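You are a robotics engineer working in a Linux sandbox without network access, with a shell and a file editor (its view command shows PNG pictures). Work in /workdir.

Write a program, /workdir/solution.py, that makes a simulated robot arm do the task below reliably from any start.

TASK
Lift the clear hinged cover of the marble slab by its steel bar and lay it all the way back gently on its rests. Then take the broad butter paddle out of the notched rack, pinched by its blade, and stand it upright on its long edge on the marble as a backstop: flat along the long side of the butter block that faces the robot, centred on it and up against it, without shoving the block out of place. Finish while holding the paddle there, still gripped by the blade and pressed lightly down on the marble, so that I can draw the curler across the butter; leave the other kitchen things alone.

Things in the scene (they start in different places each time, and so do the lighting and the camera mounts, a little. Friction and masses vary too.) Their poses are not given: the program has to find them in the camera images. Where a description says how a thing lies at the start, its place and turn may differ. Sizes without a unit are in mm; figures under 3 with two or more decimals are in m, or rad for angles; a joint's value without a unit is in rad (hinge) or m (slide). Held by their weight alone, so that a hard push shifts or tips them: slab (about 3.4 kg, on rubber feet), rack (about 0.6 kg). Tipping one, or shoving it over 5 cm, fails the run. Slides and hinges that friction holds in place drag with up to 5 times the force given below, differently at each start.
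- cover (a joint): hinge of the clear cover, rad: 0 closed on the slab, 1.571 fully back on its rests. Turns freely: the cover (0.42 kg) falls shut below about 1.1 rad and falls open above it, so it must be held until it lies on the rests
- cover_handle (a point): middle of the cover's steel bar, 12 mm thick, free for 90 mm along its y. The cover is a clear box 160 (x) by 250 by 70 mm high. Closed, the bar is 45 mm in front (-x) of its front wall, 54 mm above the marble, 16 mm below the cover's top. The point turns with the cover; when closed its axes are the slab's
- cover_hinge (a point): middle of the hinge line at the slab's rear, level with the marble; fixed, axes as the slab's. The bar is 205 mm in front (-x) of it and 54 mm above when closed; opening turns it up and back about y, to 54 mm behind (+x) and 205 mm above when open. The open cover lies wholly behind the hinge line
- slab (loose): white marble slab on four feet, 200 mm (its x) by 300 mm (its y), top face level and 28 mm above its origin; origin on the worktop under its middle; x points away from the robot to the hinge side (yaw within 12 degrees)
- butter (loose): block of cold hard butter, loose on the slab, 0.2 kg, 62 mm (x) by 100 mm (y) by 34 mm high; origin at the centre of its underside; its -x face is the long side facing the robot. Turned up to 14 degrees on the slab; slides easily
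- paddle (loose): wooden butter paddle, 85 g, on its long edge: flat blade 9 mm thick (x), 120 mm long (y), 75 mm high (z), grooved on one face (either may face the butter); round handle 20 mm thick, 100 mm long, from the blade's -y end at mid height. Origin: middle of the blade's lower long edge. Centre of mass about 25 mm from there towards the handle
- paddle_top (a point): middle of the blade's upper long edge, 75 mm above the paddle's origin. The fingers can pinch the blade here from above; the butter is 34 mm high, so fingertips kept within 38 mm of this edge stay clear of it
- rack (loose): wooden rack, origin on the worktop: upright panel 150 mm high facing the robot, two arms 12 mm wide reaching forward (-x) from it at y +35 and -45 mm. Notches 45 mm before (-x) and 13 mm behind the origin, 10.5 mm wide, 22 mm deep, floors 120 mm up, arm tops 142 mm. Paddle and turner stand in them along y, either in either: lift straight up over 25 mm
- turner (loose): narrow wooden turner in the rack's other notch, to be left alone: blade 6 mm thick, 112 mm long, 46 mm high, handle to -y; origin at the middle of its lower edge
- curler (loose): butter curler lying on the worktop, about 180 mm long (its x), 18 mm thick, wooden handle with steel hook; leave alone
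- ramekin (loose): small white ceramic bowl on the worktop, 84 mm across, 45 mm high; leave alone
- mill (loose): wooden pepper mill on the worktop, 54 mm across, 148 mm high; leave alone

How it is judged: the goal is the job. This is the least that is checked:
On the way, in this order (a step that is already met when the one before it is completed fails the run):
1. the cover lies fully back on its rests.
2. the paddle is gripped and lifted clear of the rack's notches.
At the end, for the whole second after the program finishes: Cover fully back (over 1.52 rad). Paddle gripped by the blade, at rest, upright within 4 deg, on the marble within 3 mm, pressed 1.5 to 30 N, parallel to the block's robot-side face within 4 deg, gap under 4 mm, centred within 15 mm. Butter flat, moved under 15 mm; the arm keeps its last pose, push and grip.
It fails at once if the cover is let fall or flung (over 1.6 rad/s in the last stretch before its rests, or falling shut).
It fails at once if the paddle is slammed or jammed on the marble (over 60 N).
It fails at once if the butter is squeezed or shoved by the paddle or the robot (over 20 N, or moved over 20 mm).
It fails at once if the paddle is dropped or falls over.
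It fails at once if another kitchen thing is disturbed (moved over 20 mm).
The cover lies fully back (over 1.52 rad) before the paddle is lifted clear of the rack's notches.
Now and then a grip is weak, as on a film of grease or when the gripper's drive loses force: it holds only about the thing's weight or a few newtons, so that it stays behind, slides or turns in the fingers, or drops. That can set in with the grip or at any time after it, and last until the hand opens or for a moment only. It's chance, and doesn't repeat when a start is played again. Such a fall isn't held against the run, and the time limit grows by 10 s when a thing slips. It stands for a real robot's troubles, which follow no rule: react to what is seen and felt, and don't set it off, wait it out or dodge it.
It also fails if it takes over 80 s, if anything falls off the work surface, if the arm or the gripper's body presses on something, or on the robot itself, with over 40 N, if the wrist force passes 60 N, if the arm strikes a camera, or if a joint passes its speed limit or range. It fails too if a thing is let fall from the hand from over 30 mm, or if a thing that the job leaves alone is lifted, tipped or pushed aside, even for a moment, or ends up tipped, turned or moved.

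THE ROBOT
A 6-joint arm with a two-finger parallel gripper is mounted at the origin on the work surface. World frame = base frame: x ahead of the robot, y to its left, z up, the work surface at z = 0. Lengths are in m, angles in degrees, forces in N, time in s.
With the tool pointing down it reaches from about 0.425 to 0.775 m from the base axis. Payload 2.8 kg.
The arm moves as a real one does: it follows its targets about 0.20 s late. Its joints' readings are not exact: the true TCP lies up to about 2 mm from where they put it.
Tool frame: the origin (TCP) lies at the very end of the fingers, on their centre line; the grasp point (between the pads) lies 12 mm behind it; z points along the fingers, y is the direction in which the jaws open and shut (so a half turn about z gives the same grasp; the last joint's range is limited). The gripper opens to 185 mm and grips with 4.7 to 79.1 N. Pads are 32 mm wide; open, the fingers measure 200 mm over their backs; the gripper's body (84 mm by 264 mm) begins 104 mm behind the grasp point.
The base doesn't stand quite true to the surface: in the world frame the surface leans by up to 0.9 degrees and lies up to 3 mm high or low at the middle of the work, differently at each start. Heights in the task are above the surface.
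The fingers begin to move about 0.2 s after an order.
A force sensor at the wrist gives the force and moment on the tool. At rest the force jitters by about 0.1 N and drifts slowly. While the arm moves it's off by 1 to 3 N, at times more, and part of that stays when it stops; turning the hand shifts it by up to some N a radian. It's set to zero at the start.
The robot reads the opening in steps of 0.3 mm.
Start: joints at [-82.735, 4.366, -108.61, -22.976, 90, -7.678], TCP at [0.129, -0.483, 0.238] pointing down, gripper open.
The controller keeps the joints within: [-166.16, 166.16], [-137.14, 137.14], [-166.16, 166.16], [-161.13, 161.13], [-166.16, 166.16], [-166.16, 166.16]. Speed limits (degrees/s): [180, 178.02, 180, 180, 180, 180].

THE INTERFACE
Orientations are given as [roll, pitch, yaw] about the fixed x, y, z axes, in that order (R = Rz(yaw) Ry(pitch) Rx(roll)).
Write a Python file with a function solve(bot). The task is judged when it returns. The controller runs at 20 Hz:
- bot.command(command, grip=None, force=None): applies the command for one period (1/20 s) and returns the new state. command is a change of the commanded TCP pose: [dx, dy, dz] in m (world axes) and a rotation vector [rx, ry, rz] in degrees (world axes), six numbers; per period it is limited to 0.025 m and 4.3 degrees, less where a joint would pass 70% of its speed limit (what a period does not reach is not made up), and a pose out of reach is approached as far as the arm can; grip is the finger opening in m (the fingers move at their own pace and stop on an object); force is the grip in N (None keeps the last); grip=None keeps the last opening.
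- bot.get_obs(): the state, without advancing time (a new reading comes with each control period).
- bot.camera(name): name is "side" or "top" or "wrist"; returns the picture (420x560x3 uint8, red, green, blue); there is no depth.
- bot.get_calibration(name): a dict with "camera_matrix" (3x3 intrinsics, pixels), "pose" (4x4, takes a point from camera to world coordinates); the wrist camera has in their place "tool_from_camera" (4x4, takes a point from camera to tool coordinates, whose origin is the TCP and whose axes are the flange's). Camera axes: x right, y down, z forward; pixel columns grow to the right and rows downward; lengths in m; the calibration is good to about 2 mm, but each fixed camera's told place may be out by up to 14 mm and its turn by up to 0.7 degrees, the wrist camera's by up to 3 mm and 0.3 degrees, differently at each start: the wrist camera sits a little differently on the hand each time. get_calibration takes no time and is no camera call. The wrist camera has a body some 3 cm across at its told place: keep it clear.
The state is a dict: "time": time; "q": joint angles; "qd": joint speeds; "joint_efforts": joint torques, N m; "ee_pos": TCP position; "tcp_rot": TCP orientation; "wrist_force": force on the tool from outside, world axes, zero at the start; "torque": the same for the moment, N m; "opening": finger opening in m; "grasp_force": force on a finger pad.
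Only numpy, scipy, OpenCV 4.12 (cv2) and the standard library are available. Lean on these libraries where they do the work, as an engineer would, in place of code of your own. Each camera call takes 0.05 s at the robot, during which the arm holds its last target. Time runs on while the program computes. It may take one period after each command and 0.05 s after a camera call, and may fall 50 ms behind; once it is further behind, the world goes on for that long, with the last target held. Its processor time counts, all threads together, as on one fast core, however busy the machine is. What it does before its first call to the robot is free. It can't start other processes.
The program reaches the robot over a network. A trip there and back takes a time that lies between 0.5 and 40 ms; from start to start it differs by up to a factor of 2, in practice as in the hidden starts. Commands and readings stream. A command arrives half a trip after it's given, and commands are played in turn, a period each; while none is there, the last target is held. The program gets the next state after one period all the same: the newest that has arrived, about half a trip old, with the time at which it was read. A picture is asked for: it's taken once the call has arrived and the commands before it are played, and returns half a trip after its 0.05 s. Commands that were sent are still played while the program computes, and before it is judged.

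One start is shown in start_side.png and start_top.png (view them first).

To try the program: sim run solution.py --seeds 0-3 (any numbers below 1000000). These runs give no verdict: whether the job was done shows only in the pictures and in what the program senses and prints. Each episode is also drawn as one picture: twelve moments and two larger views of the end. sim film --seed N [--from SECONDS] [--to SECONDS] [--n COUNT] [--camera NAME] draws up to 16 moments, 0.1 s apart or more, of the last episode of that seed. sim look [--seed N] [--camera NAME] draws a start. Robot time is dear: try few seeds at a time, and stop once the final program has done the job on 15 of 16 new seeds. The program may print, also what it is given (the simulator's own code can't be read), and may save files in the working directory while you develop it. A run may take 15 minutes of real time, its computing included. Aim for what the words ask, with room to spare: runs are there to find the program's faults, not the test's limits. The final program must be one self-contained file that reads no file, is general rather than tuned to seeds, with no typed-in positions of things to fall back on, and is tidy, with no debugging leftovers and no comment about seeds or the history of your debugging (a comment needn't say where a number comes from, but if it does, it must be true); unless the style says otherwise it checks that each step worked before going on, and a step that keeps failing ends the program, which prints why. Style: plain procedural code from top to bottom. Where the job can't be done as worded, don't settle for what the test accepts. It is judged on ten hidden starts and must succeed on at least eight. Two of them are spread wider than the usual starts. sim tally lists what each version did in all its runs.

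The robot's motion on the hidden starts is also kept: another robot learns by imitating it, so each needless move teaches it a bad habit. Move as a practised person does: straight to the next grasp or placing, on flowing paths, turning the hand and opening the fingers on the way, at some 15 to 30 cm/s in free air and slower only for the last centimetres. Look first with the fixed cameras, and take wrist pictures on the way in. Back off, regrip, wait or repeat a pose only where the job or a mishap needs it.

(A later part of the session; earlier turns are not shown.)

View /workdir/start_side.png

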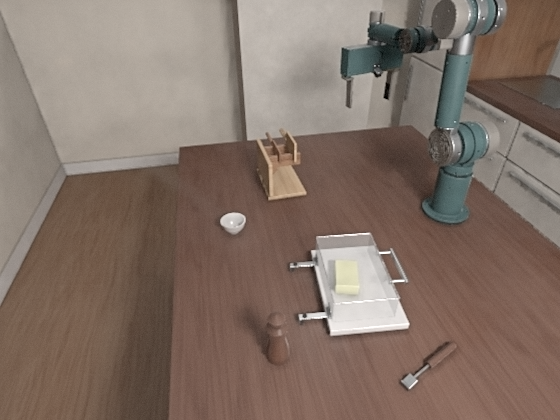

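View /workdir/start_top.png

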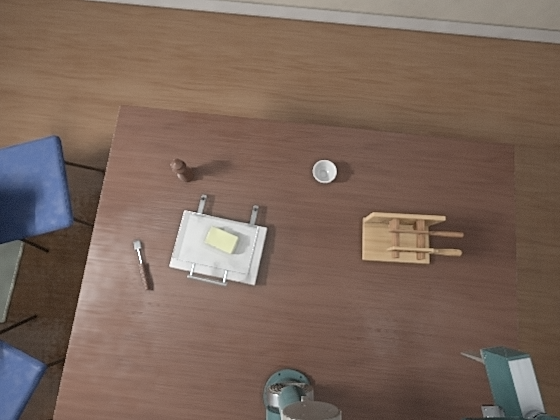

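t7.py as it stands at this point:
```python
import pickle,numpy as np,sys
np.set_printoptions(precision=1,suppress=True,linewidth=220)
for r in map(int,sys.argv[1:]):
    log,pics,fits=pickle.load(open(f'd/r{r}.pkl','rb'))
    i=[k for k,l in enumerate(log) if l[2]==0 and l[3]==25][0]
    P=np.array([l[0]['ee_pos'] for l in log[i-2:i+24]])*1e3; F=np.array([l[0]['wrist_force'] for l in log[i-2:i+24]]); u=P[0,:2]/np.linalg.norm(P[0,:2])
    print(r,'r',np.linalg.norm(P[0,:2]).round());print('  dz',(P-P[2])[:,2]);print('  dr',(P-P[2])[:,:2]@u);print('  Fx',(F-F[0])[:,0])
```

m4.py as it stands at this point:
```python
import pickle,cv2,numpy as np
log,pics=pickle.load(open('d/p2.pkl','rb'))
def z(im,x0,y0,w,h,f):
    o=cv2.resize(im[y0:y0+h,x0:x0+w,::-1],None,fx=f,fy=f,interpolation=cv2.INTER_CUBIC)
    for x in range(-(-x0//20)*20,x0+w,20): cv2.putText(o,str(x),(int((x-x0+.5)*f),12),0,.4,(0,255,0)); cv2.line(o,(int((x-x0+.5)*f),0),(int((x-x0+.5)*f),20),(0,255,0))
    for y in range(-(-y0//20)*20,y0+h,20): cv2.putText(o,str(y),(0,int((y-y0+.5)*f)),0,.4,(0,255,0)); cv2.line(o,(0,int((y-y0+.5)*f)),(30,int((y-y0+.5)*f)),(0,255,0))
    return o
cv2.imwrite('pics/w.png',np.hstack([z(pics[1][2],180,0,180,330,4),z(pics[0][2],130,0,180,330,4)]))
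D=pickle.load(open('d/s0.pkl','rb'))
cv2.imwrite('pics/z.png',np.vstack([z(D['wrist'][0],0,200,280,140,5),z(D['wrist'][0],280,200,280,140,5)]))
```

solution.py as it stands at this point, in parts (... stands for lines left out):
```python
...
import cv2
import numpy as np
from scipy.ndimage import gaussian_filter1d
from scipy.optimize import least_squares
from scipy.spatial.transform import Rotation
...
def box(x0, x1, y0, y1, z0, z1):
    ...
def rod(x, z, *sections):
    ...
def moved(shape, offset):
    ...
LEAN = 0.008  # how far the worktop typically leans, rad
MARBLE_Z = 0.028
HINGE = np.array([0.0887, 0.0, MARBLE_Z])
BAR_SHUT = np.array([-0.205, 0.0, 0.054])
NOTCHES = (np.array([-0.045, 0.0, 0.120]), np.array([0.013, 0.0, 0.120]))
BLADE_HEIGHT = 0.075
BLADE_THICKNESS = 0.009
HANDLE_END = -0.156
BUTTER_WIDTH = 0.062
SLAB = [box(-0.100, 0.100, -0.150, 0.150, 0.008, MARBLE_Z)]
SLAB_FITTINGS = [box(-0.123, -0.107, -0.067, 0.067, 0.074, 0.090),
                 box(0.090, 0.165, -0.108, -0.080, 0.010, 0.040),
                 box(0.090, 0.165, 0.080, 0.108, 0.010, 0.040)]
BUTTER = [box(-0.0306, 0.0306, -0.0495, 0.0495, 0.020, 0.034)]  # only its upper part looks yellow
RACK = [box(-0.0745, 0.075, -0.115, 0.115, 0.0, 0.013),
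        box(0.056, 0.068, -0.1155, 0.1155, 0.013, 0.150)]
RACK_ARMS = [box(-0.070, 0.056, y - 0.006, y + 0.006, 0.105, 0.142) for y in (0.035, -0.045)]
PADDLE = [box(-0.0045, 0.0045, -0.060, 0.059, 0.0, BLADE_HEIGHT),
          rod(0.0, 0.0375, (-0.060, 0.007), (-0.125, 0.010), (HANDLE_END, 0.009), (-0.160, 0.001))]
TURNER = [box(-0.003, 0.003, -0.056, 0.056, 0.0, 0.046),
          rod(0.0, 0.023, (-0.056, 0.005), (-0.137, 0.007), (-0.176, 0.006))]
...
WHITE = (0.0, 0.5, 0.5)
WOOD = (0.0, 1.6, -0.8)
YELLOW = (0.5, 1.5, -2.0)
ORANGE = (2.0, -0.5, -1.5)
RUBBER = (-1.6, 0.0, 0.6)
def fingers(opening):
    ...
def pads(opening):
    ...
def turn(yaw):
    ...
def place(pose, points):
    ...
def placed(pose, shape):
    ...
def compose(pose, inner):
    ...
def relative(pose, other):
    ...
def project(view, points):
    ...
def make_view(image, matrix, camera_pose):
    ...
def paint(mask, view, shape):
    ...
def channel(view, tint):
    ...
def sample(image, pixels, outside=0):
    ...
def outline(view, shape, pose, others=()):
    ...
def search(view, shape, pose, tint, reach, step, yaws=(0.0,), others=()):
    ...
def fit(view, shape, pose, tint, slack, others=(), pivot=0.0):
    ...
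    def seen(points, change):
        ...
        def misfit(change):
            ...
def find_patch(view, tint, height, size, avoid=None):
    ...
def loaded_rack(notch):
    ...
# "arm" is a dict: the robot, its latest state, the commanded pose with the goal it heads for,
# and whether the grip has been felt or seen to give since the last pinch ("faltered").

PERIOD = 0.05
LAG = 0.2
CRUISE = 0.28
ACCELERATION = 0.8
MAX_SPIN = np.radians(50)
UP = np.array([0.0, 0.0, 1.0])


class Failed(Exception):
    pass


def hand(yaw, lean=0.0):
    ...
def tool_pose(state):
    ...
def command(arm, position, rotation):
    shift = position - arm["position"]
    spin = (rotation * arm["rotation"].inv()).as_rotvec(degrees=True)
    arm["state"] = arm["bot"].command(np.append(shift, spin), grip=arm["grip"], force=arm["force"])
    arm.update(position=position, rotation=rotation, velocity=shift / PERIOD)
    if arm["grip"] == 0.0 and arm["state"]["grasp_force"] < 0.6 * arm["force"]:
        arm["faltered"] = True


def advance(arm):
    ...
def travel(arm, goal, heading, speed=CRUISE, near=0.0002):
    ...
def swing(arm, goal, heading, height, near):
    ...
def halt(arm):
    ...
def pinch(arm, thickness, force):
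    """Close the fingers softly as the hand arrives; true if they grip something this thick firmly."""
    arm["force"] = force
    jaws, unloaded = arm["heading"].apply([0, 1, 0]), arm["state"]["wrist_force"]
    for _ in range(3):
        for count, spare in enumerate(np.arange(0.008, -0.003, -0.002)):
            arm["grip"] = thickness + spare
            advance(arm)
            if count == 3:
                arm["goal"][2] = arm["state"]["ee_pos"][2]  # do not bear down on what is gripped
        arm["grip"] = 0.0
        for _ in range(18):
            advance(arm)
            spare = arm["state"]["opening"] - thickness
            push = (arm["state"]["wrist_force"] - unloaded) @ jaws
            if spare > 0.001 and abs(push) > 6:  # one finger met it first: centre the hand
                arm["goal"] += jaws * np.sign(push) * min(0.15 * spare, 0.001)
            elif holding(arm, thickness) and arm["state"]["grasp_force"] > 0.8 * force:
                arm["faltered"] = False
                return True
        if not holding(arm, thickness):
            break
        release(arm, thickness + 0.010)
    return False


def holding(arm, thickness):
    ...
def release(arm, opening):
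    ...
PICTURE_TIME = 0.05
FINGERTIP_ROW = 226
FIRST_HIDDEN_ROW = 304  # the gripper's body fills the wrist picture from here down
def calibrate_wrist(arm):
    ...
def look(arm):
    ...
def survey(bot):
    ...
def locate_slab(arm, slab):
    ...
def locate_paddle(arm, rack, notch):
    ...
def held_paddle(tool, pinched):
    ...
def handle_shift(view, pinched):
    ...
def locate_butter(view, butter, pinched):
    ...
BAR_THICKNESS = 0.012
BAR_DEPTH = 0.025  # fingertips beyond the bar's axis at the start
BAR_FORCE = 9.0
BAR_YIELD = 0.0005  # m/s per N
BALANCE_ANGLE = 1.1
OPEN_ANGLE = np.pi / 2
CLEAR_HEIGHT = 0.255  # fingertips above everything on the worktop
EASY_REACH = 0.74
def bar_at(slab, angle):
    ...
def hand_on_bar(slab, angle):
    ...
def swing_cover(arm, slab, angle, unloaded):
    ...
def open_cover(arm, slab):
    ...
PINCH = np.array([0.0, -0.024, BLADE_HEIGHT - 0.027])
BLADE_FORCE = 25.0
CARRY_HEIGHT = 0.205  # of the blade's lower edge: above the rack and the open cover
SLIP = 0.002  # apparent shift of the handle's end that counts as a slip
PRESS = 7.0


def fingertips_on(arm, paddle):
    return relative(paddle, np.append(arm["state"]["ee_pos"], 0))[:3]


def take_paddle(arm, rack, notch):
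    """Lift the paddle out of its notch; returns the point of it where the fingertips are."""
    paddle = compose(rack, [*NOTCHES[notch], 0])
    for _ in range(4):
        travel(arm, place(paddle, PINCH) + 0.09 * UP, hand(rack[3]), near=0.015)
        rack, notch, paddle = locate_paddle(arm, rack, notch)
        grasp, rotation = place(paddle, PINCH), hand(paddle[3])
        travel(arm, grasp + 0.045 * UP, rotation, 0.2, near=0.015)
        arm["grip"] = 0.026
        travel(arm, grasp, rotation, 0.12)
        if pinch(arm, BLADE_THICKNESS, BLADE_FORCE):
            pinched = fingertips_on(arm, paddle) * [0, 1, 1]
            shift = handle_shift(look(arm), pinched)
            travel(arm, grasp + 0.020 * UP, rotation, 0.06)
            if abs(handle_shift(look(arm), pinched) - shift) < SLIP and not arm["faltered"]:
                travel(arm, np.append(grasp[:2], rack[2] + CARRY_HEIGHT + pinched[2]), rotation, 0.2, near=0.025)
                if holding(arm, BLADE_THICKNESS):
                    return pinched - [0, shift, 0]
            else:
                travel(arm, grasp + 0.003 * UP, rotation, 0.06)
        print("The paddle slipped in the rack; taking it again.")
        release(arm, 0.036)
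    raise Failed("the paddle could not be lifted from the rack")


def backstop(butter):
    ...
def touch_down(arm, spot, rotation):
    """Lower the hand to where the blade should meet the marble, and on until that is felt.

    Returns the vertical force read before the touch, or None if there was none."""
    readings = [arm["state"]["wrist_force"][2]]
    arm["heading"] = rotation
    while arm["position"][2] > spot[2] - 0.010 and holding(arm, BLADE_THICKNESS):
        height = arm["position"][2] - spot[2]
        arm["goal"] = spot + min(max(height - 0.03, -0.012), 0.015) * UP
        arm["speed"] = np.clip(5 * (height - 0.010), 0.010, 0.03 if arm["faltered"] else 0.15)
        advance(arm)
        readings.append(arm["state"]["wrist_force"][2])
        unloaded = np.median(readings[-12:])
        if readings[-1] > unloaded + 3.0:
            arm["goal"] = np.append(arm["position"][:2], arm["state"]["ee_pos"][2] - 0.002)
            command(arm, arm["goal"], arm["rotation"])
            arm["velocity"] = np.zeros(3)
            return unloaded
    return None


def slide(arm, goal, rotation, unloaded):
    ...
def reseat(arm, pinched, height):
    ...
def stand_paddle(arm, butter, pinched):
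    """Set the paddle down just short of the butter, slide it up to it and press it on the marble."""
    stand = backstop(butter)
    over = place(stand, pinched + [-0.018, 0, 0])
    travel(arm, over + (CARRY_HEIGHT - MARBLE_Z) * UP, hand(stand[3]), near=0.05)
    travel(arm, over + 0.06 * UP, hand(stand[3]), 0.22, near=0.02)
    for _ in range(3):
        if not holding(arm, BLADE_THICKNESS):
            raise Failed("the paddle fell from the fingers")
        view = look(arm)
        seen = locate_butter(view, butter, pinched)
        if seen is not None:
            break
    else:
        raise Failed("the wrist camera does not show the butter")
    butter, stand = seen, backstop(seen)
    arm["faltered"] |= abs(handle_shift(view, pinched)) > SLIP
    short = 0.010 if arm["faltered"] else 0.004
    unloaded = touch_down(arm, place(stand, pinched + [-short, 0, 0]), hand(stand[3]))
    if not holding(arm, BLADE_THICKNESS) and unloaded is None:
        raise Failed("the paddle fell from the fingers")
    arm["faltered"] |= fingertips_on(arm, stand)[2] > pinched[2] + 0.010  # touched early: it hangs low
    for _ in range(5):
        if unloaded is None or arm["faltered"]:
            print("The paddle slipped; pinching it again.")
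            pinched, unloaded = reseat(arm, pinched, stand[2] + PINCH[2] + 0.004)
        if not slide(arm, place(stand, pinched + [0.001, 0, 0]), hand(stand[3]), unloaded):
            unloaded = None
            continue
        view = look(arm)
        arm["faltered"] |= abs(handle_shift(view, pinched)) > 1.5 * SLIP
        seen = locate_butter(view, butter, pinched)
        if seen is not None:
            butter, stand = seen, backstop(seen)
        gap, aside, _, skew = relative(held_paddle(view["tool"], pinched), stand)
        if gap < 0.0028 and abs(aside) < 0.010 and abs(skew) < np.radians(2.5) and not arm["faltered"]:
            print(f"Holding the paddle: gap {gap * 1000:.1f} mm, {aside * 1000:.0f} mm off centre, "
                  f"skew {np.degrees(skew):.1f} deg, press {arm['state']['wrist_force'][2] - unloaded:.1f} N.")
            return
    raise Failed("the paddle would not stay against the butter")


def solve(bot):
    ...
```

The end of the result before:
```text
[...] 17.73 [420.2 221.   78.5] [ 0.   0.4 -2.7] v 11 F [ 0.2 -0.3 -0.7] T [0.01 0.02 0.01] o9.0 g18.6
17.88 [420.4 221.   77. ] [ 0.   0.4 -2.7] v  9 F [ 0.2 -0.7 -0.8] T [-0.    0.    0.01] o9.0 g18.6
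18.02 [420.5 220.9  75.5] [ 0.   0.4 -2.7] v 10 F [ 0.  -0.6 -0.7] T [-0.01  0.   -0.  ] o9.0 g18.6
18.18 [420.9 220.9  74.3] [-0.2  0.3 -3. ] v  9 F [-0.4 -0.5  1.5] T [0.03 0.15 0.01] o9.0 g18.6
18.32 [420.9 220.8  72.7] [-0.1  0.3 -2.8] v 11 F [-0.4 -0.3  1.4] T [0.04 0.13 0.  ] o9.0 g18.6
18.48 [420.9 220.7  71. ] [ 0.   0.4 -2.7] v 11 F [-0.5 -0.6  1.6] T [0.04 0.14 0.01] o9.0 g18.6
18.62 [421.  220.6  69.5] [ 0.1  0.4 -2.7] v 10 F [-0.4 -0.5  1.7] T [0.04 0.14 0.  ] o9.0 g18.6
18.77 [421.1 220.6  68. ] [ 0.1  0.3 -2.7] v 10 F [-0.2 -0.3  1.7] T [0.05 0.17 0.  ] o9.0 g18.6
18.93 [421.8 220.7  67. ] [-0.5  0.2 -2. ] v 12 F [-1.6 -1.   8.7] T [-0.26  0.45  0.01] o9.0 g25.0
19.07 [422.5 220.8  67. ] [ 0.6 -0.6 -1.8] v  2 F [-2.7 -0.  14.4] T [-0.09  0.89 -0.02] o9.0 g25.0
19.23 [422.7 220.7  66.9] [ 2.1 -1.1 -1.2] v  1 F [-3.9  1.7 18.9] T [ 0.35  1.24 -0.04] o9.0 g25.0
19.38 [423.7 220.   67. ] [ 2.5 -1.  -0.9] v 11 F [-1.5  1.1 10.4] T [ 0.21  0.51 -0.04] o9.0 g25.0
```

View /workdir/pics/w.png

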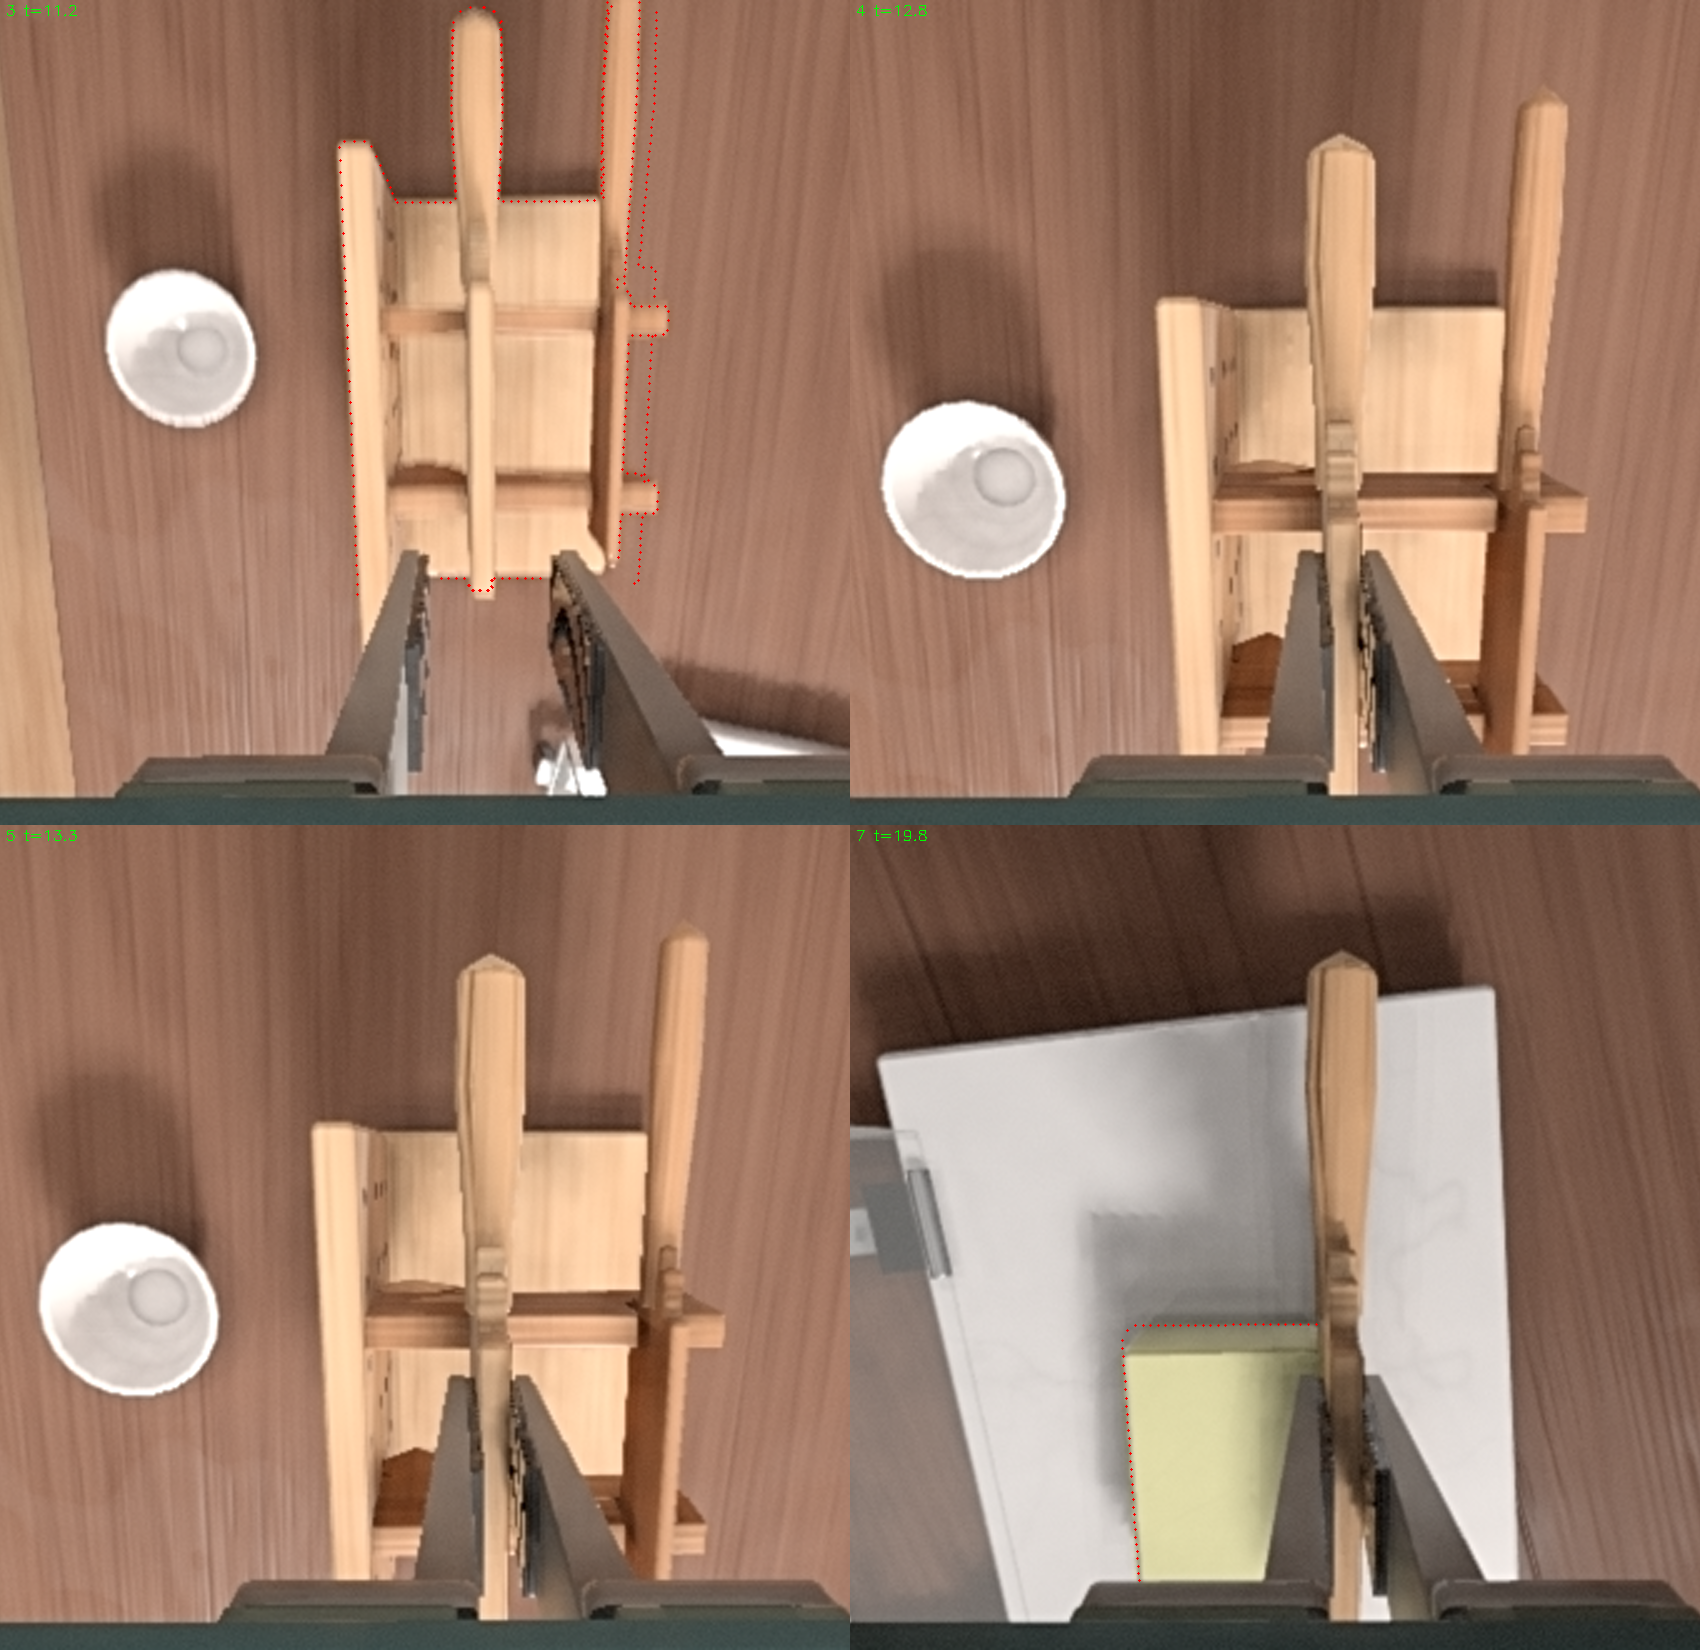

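```bash
cd /workdir; python3 - <<'E'
s=open('solution.py').read()
def rep(a,b):
    global s
    assert s.count(a)==1,a
    s=s.replace(a,b)
rep('''["grasp_force"] < 0.6 * arm["force"]''','''["grasp_force"] < FIRM * arm["force"]''')
rep('''["grasp_force"] > 0.8 * force''','''["grasp_force"] > FIRM * force''')
rep("MAX_SPIN = np.radians(50)\n","MAX_SPIN = np.radians(50)\nFIRM = 0.88  # share of the ordered force that the pads show in a sound grip\n")
rep('''def take_paddle(''','''def move_in_notch(arm, goal):
    """Straight up or down; the path bows slightly against the swerve that the arm makes as it sets off."""
    way = goal - arm["position"]
    outward = goal * [1, 1, 0] / np.hypot(*goal[:2])
    travel(arm, arm["position"] + 0.35 * way + 0.002 * np.sign(way[2]) * outward, arm["heading"], 0.06, near=0.002)
    travel(arm, goal, arm["heading"], 0.06)


def take_paddle(''')
rep("travel(arm, grasp + 0.020 * UP, rotation, 0.06)","move_in_notch(arm, grasp + 0.020 * UP)")
rep("travel(arm, grasp + 0.003 * UP, rotation, 0.06)","move_in_notch(arm, grasp + 0.003 * UP)")
rep('''> spot[2] - 0.010 and''','''> spot[2] - 0.007 and''')
rep('''        unloaded = np.median(readings[-12:])
        if readings[-1] > unloaded + 3.0:''','''        unloaded = np.median(readings[-20:])
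        if readings[-1] > unloaded + (1.8 if height < 0.008 else 3.0):''')
rep('''    arm["faltered"] |= fingertips_on(arm, stand)[2] > pinched[2] + 0.010  # touched early: it hangs low
''','''    arm["faltered"] |= not -0.003 < fingertips_on(arm, stand)[2] - pinched[2] < 0.010  # touched late or early
    allowed_gap = 0.0015
''')
rep("if gap < 0.0028 and","if gap < allowed_gap and")
rep('''            return
    raise Failed("the paddle would not''','''            return
        if gap >= allowed_gap:
            allowed_gap = 0.003  # close the gap once, but do not chase the butter over the marble
    raise Failed("the paddle would not''')
open('solution.py','w').write(s)
s=open('dev.py').read().replace(".7*W",".88*W"); open('dev.py','w').write(s)
E
sim run dev.py --seeds 20-22 | grep -E "seed.*ran|touch|slide|Hold|slip|Stop|lowgrip|log|Error"; python3 t7.py 19 20 21; sim tally | tail -2
```

```text
seed 20: ran (19.35 s, 0.07 s of it while the program computed)
    16.5 touch_down [-0.0003 -0.0007  0.0027] -0.8713668455272441
    17.4 slide True [-0.      0.0002  0.0027] 7.5
    Holding the paddle: gap 0.1 mm, 4 mm off centre, skew -0.1 deg, press 7.5 N.
    lowgrip []
    log 19 maxF [(5.9, 22), (6.1, 22), (8.1, 18), (16.8, 18)]
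seed 21: ran (20.58 s, 0.07 s of it while the program computed)
    17.8 touch_down [-0.0006  0.0002  0.0057] -0.6519208757336576
    18.7 slide True [ 0.     -0.0003  0.0056] 7.9
    Holding the paddle: gap 0.2 mm, -4 mm off centre, skew 0.4 deg, press 8.0 N.
    lowgrip []
    log 21 maxF [(5.6, 15), (6.7, 19), (8.9, 17), (12.9, 7), (18.0, 11)]
seed 22: ran (20.18 s, 0.07 s of it while the program computed)
    17.4 touch_down [-0.0003 -0.0004  0.0032] -0.6176568608557371
    18.3 slide True [ 0.0001 -0.0006  0.0032] 7.3
    Holding the paddle: gap 0.2 mm, -3 mm off centre, skew 0.5 deg, press 7.2 N.
    lowgrip []
    log 20 maxF [(6.0, 21), (6.1, 22), (8.3, 17), (17.6, 18)]
19 r 557.0
  dz [ 0.2 -0.   0.   0.   0.  -0.1 -0.2 -0.2 -0.2 -0.1  0.1  1.5  4.1  7.5 11.  16.3 17.2 17.7 18.4 19.8 22.7 27.5 34.1 41.9 50.4 58.8]
  dr [-0.  -0.   0.   0.   0.  -0.2 -0.3 -0.3 -0.4 -0.7 -1.2 -1.4 -1.2 -0.8 -0.5 -0.2 -0.2 -0.3 -0.6 -1.  -1.3 -1.3 -1.1 -0.8 -0.3 -0.1]
  Fx [ 0.  -0.1 -0.1 -0.1 -0.3  1.5  1.   0.8  0.8  0.6  2.1  0.9 -0.2 -0.1 -0.3 -1.8 -1.1 -0.4 -0.2 -0.3 -0.2 -0.2 -0.1  0.1 -0.  -0.4]
20 r 547.0
  dz [ 0.4  0.   0.  -0.  -0.  -0.1 -0.1 -0.1 -0.1  0.2  1.4  3.5  6.4 12.7 15.  16.7 18.2 20.2 23.6 28.6 35.4 43.5 52.  60.2 67.7 74.3]
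  dr [-0.2  0.   0.  -0.  -0.  -0.2 -0.4 -0.7 -1.  -1.2 -1.1 -0.7 -0.3  0.2  0.2  0.1 -0.2 -0.7 -1.1 -1.2 -1.1 -0.7 -0.2 -0.  -0.3 -1.2]
  Fx [ 0.  -0.  -0.  -0.1 -0.1 -0.2  0.2  0.1 -0.2  0.9 -0.1  0.1 -0.  -1.7 -1.3  0.  -0.3 -0.5 -0.5 -0.2 -0.4 -0.8 -0.2 -0.8 -0.6 -0.5]
21 r 582.0
  dz [ 0.6 -0.   0.  -0.  -0.1 -0.4 -0.3 -0.3 -0.2  0.2  1.7  4.1  6.9 13.3 15.5 16.9 18.  19.6 22.5 27.1 33.6 41.5 50.  58.4 66.1 72.9]
  dr [-0.1 -0.   0.  -0.  -0.2 -0.6 -0.7 -0.9 -1.2 -1.3 -1.  -0.4 -0.1  0.2  0.3  0.2 -0.1 -0.5 -0.9 -1.  -1.  -0.6 -0.2  0.1 -0.1 -0.9]
  Fx [ 0.   0.3  0.4  0.3  0.6 -0.1  0.9  0.8  0.5  0.1  0.3  0.4 -1.3 -0.8 -0.7 -0.2  0.3  0.5  0.1 -0.3  0.3  0.5  0.6  0.9  0.7  0.9]
version 9, dev.py: 3 runs, on seeds 20-22; peak wrist force 23 N, highest fall 0 mm, largest shift of a thing to be left alone 3 mm
The program as it stands hasn't run.
```

```bash
cd /workdir; sim run solution.py --seeds 200-207 | grep -vE "drawn|printed"; sim run solution.py --seeds 208-215 | grep -vE "drawn|printed"; python3 - <<'E'
import cv2,glob,numpy as np
o=[]
for s in range(200,216):
    im=cv2.imread(glob.glob(f'pics/film_*_{s}.png')[0])
    a=im[700:1030,130:430]; b=cv2.resize(im[500:665,1010:1160],(300,330),interpolation=cv2.INTER_CUBIC)
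    t=np.hstack([a,b]); cv2.putText(t,str(s),(5,20),0,.7,(0,255,0),2); o.append(cv2.resize(t,(480,264),interpolation=cv2.INTER_AREA))
cv2.imwrite('pics/z.png',np.vstack([np.hstack(o[i:i+4]) for i in range(0,16,4)]))
E
sim tally | tail -2; grep -n "print\|open(" solution.py; awk 'length>120' solution.py; wc -l solution.py
```

View /workdir/pics/z.png

```text
seed 200: ran (18.77 s)
  peaks (forces smoothed over 0.04 s; joint_speed as a share of its limit): {'wrist_N': 25.07, 'joint_speed': 0.3}
    Holding the paddle: gap 0.3 mm, -3 mm off centre, skew 0.2 deg, press 7.3 N.
seed 201: ran (20.22 s)
  peaks (forces smoothed over 0.04 s; joint_speed as a share of its limit): {'wrist_N': 22.62, 'joint_speed': 0.27}
    Holding the paddle: gap 0.2 mm, -4 mm off centre, skew -0.2 deg, press 7.4 N.
seed 202: ran (18.82 s)
  peaks (forces smoothed over 0.04 s; joint_speed as a share of its limit): {'wrist_N': 22.13, 'joint_speed': 0.26}
    Holding the paddle: gap 0.2 mm, 4 mm off centre, skew 0.1 deg, press 7.8 N.
seed 203: ran (21.03 s)
  peaks (forces smoothed over 0.04 s; joint_speed as a share of its limit): {'wrist_N': 19.29, 'joint_speed': 0.22}
    Holding the paddle: gap 0.1 mm, -5 mm off centre, skew 0.3 deg, press 7.7 N.
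seed 204: ran (20.72 s)
  peaks (forces smoothed over 0.04 s; joint_speed as a share of its limit): {'wrist_N': 26.48, 'joint_speed': 0.24}
    Holding the paddle: gap 0.2 mm, -3 mm off centre, skew 0.4 deg, press 7.6 N.
seed 205: ran (24.94 s)
  peaks (forces smoothed over 0.04 s; joint_speed as a share of its limit): {'wrist_N': 22.9, 'joint_speed': 0.22}
    The paddle slipped in the rack; taking it again.
    Holding the paddle: gap 0.2 mm, -4 mm off centre, skew 0.0 deg, press 7.7 N.
seed 206: ran (19.92 s)
  peaks (forces smoothed over 0.04 s; joint_speed as a share of its limit): {'wrist_N': 21.87, 'joint_speed': 0.22}
    Holding the paddle: gap 0.4 mm, 3 mm off centre, skew 0.4 deg, press 7.5 N.
seed 207: ran (24.03 s)
  peaks (forces smoothed over 0.04 s; joint_speed as a share of its limit): {'wrist_N': 20.18, 'joint_speed': 0.24}
    The paddle slipped; pinching it again.
    Holding the paddle: gap 0.3 mm, 0 mm off centre, skew 0.2 deg, press 7.7 N.
8 run
seed 208: ran (20.12 s)
  peaks (forces smoothed over 0.04 s; joint_speed as a share of its limit): {'wrist_N': 22.74, 'joint_speed': 0.21}
    Holding the paddle: gap 0.2 mm, 3 mm off centre, skew 0.0 deg, press 7.7 N.
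seed 209: ran (19.42 s)
  peaks (forces smoothed over 0.04 s; joint_speed as a share of its limit): {'wrist_N': 20.33, 'joint_speed': 0.29}
    Holding the paddle: gap 0.6 mm, -3 mm off centre, skew 0.1 deg, press 7.1 N.
seed 210: ran (21.62 s)
  peaks (forces smoothed over 0.04 s; joint_speed as a share of its limit): {'wrist_N': 19.01, 'joint_speed': 0.27}
    Holding the paddle: gap 0.4 mm, -3 mm off centre, skew 0.3 deg, press 7.2 N.
seed 211: ran (20.67 s)
  peaks (forces smoothed over 0.04 s; joint_speed as a share of its limit): {'wrist_N': 24.86, 'joint_speed': 0.23}
    Holding the paddle: gap 0.7 mm, -4 mm off centre, skew -0.2 deg, press 7.1 N.
seed 212: ran (24.28 s)
  peaks (forces smoothed over 0.04 s; joint_speed as a share of its limit): {'wrist_N': 20.28, 'joint_speed': 0.23}
    The paddle slipped in the rack; taking it again.
    Holding the paddle: gap 0.5 mm, 4 mm off centre, skew 0.3 deg, press 7.7 N.
seed 213: ran (20.22 s)
  peaks (forces smoothed over 0.04 s; joint_speed as a share of its limit): {'wrist_N': 17.49, 'joint_speed': 0.25}
    Holding the paddle: gap 0.3 mm, -3 mm off centre, skew -0.3 deg, press 7.9 N.
seed 214: ran (20.27 s)
  peaks (forces smoothed over 0.04 s; joint_speed as a share of its limit): {'wrist_N': 25.17, 'joint_speed': 0.26}
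    Holding the paddle: gap 0.3 mm, -4 mm off centre, skew -0.0 deg, press 7.2 N.
seed 215: ran (18.67 s)
  peaks (forces smoothed over 0.04 s; joint_speed as a share of its limit): {'wrist_N': 17.29, 'joint_speed': 0.23}
    Holding the paddle: gap 0.9 mm, -4 mm off centre, skew -0.0 deg, press 7.0 N.
8 run
version 9, dev.py: 3 runs, on seeds 20-22; peak wrist force 23 N, highest fall 0 mm, largest shift of a thing to be left alone 3 mm
version 10, solution.py as it stands: 16 runs, on seeds 200-215; peak wrist force 26 N, highest fall 0 mm, largest shift of a thing to be left alone 3 mm
538:        print("The bar is not in the hand; taking it again.")
590:        print("The paddle slipped in the rack; taking it again.")
684:            print("The paddle slipped; pinching it again.")
696:            print(f"Holding the paddle: gap {gap * 1000:.1f} mm, {aside * 1000:.0f} mm off centre, "
716:        print("Stopped:", reason)
716 solution.py
```

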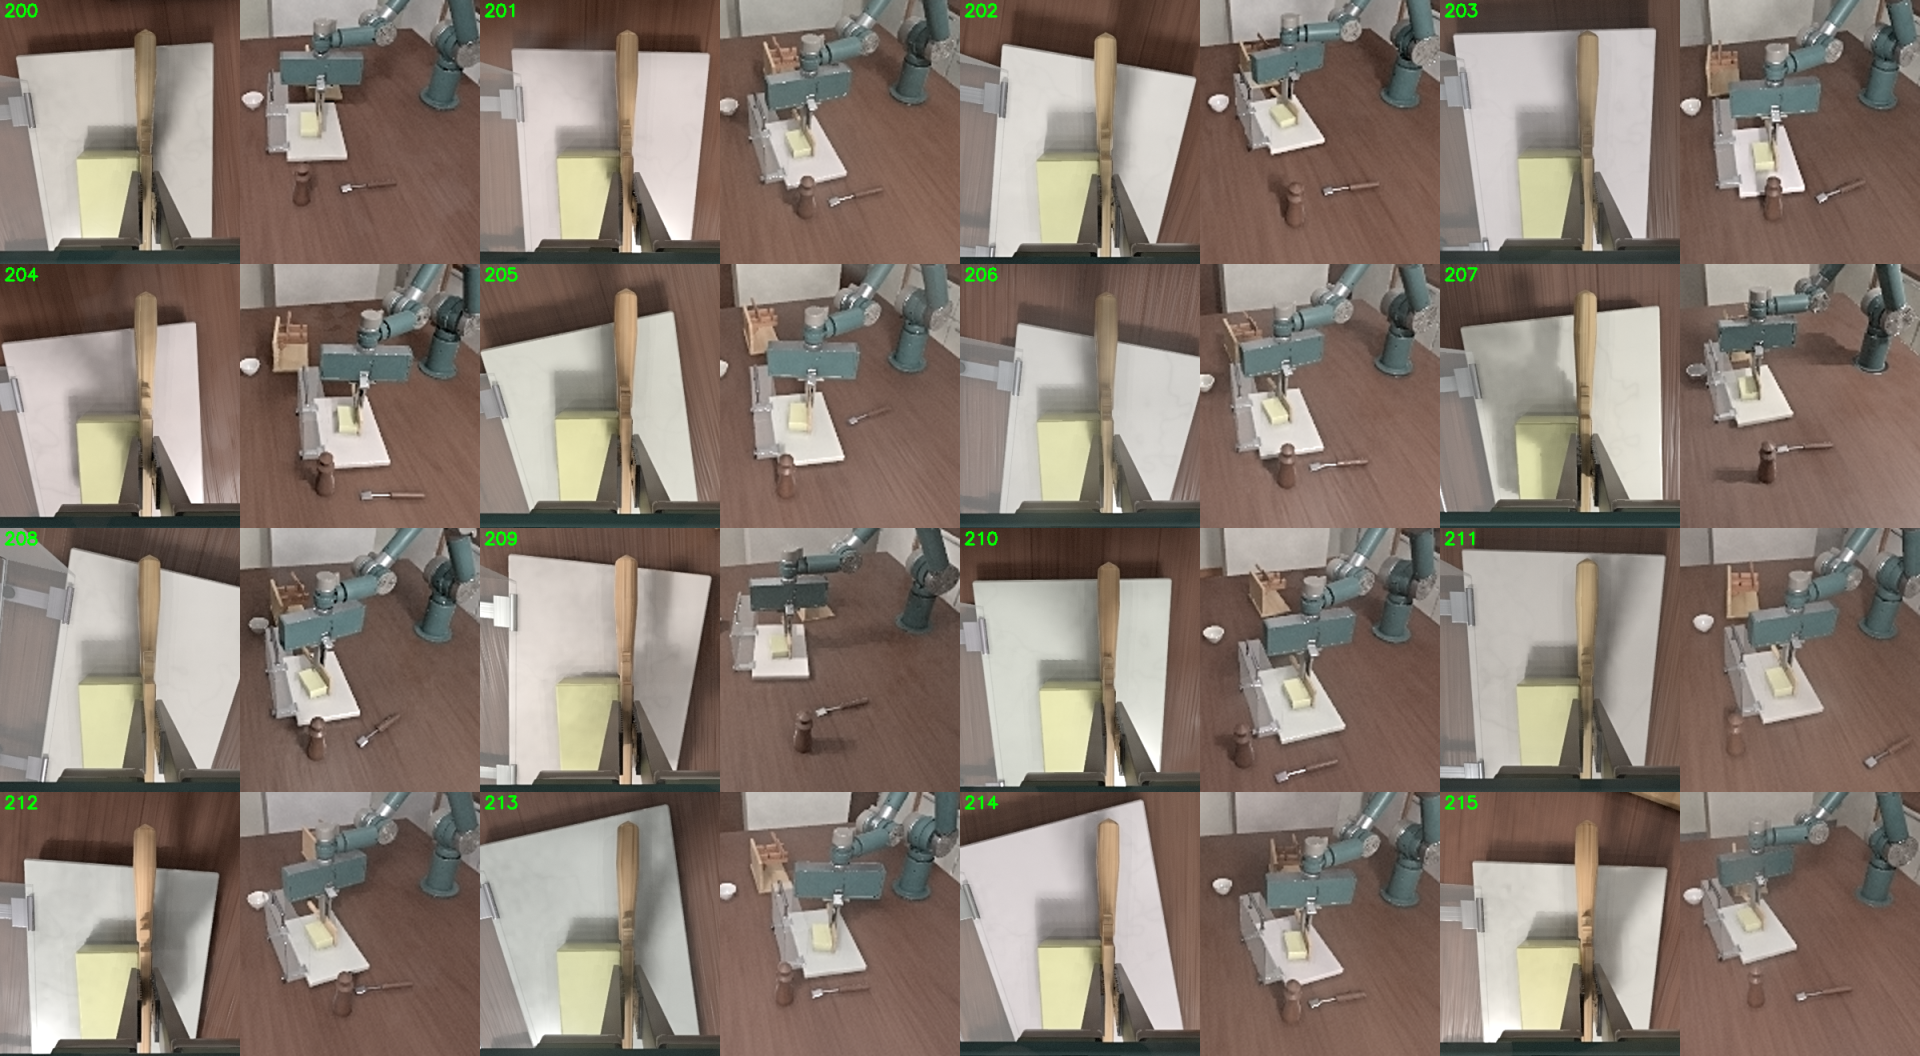

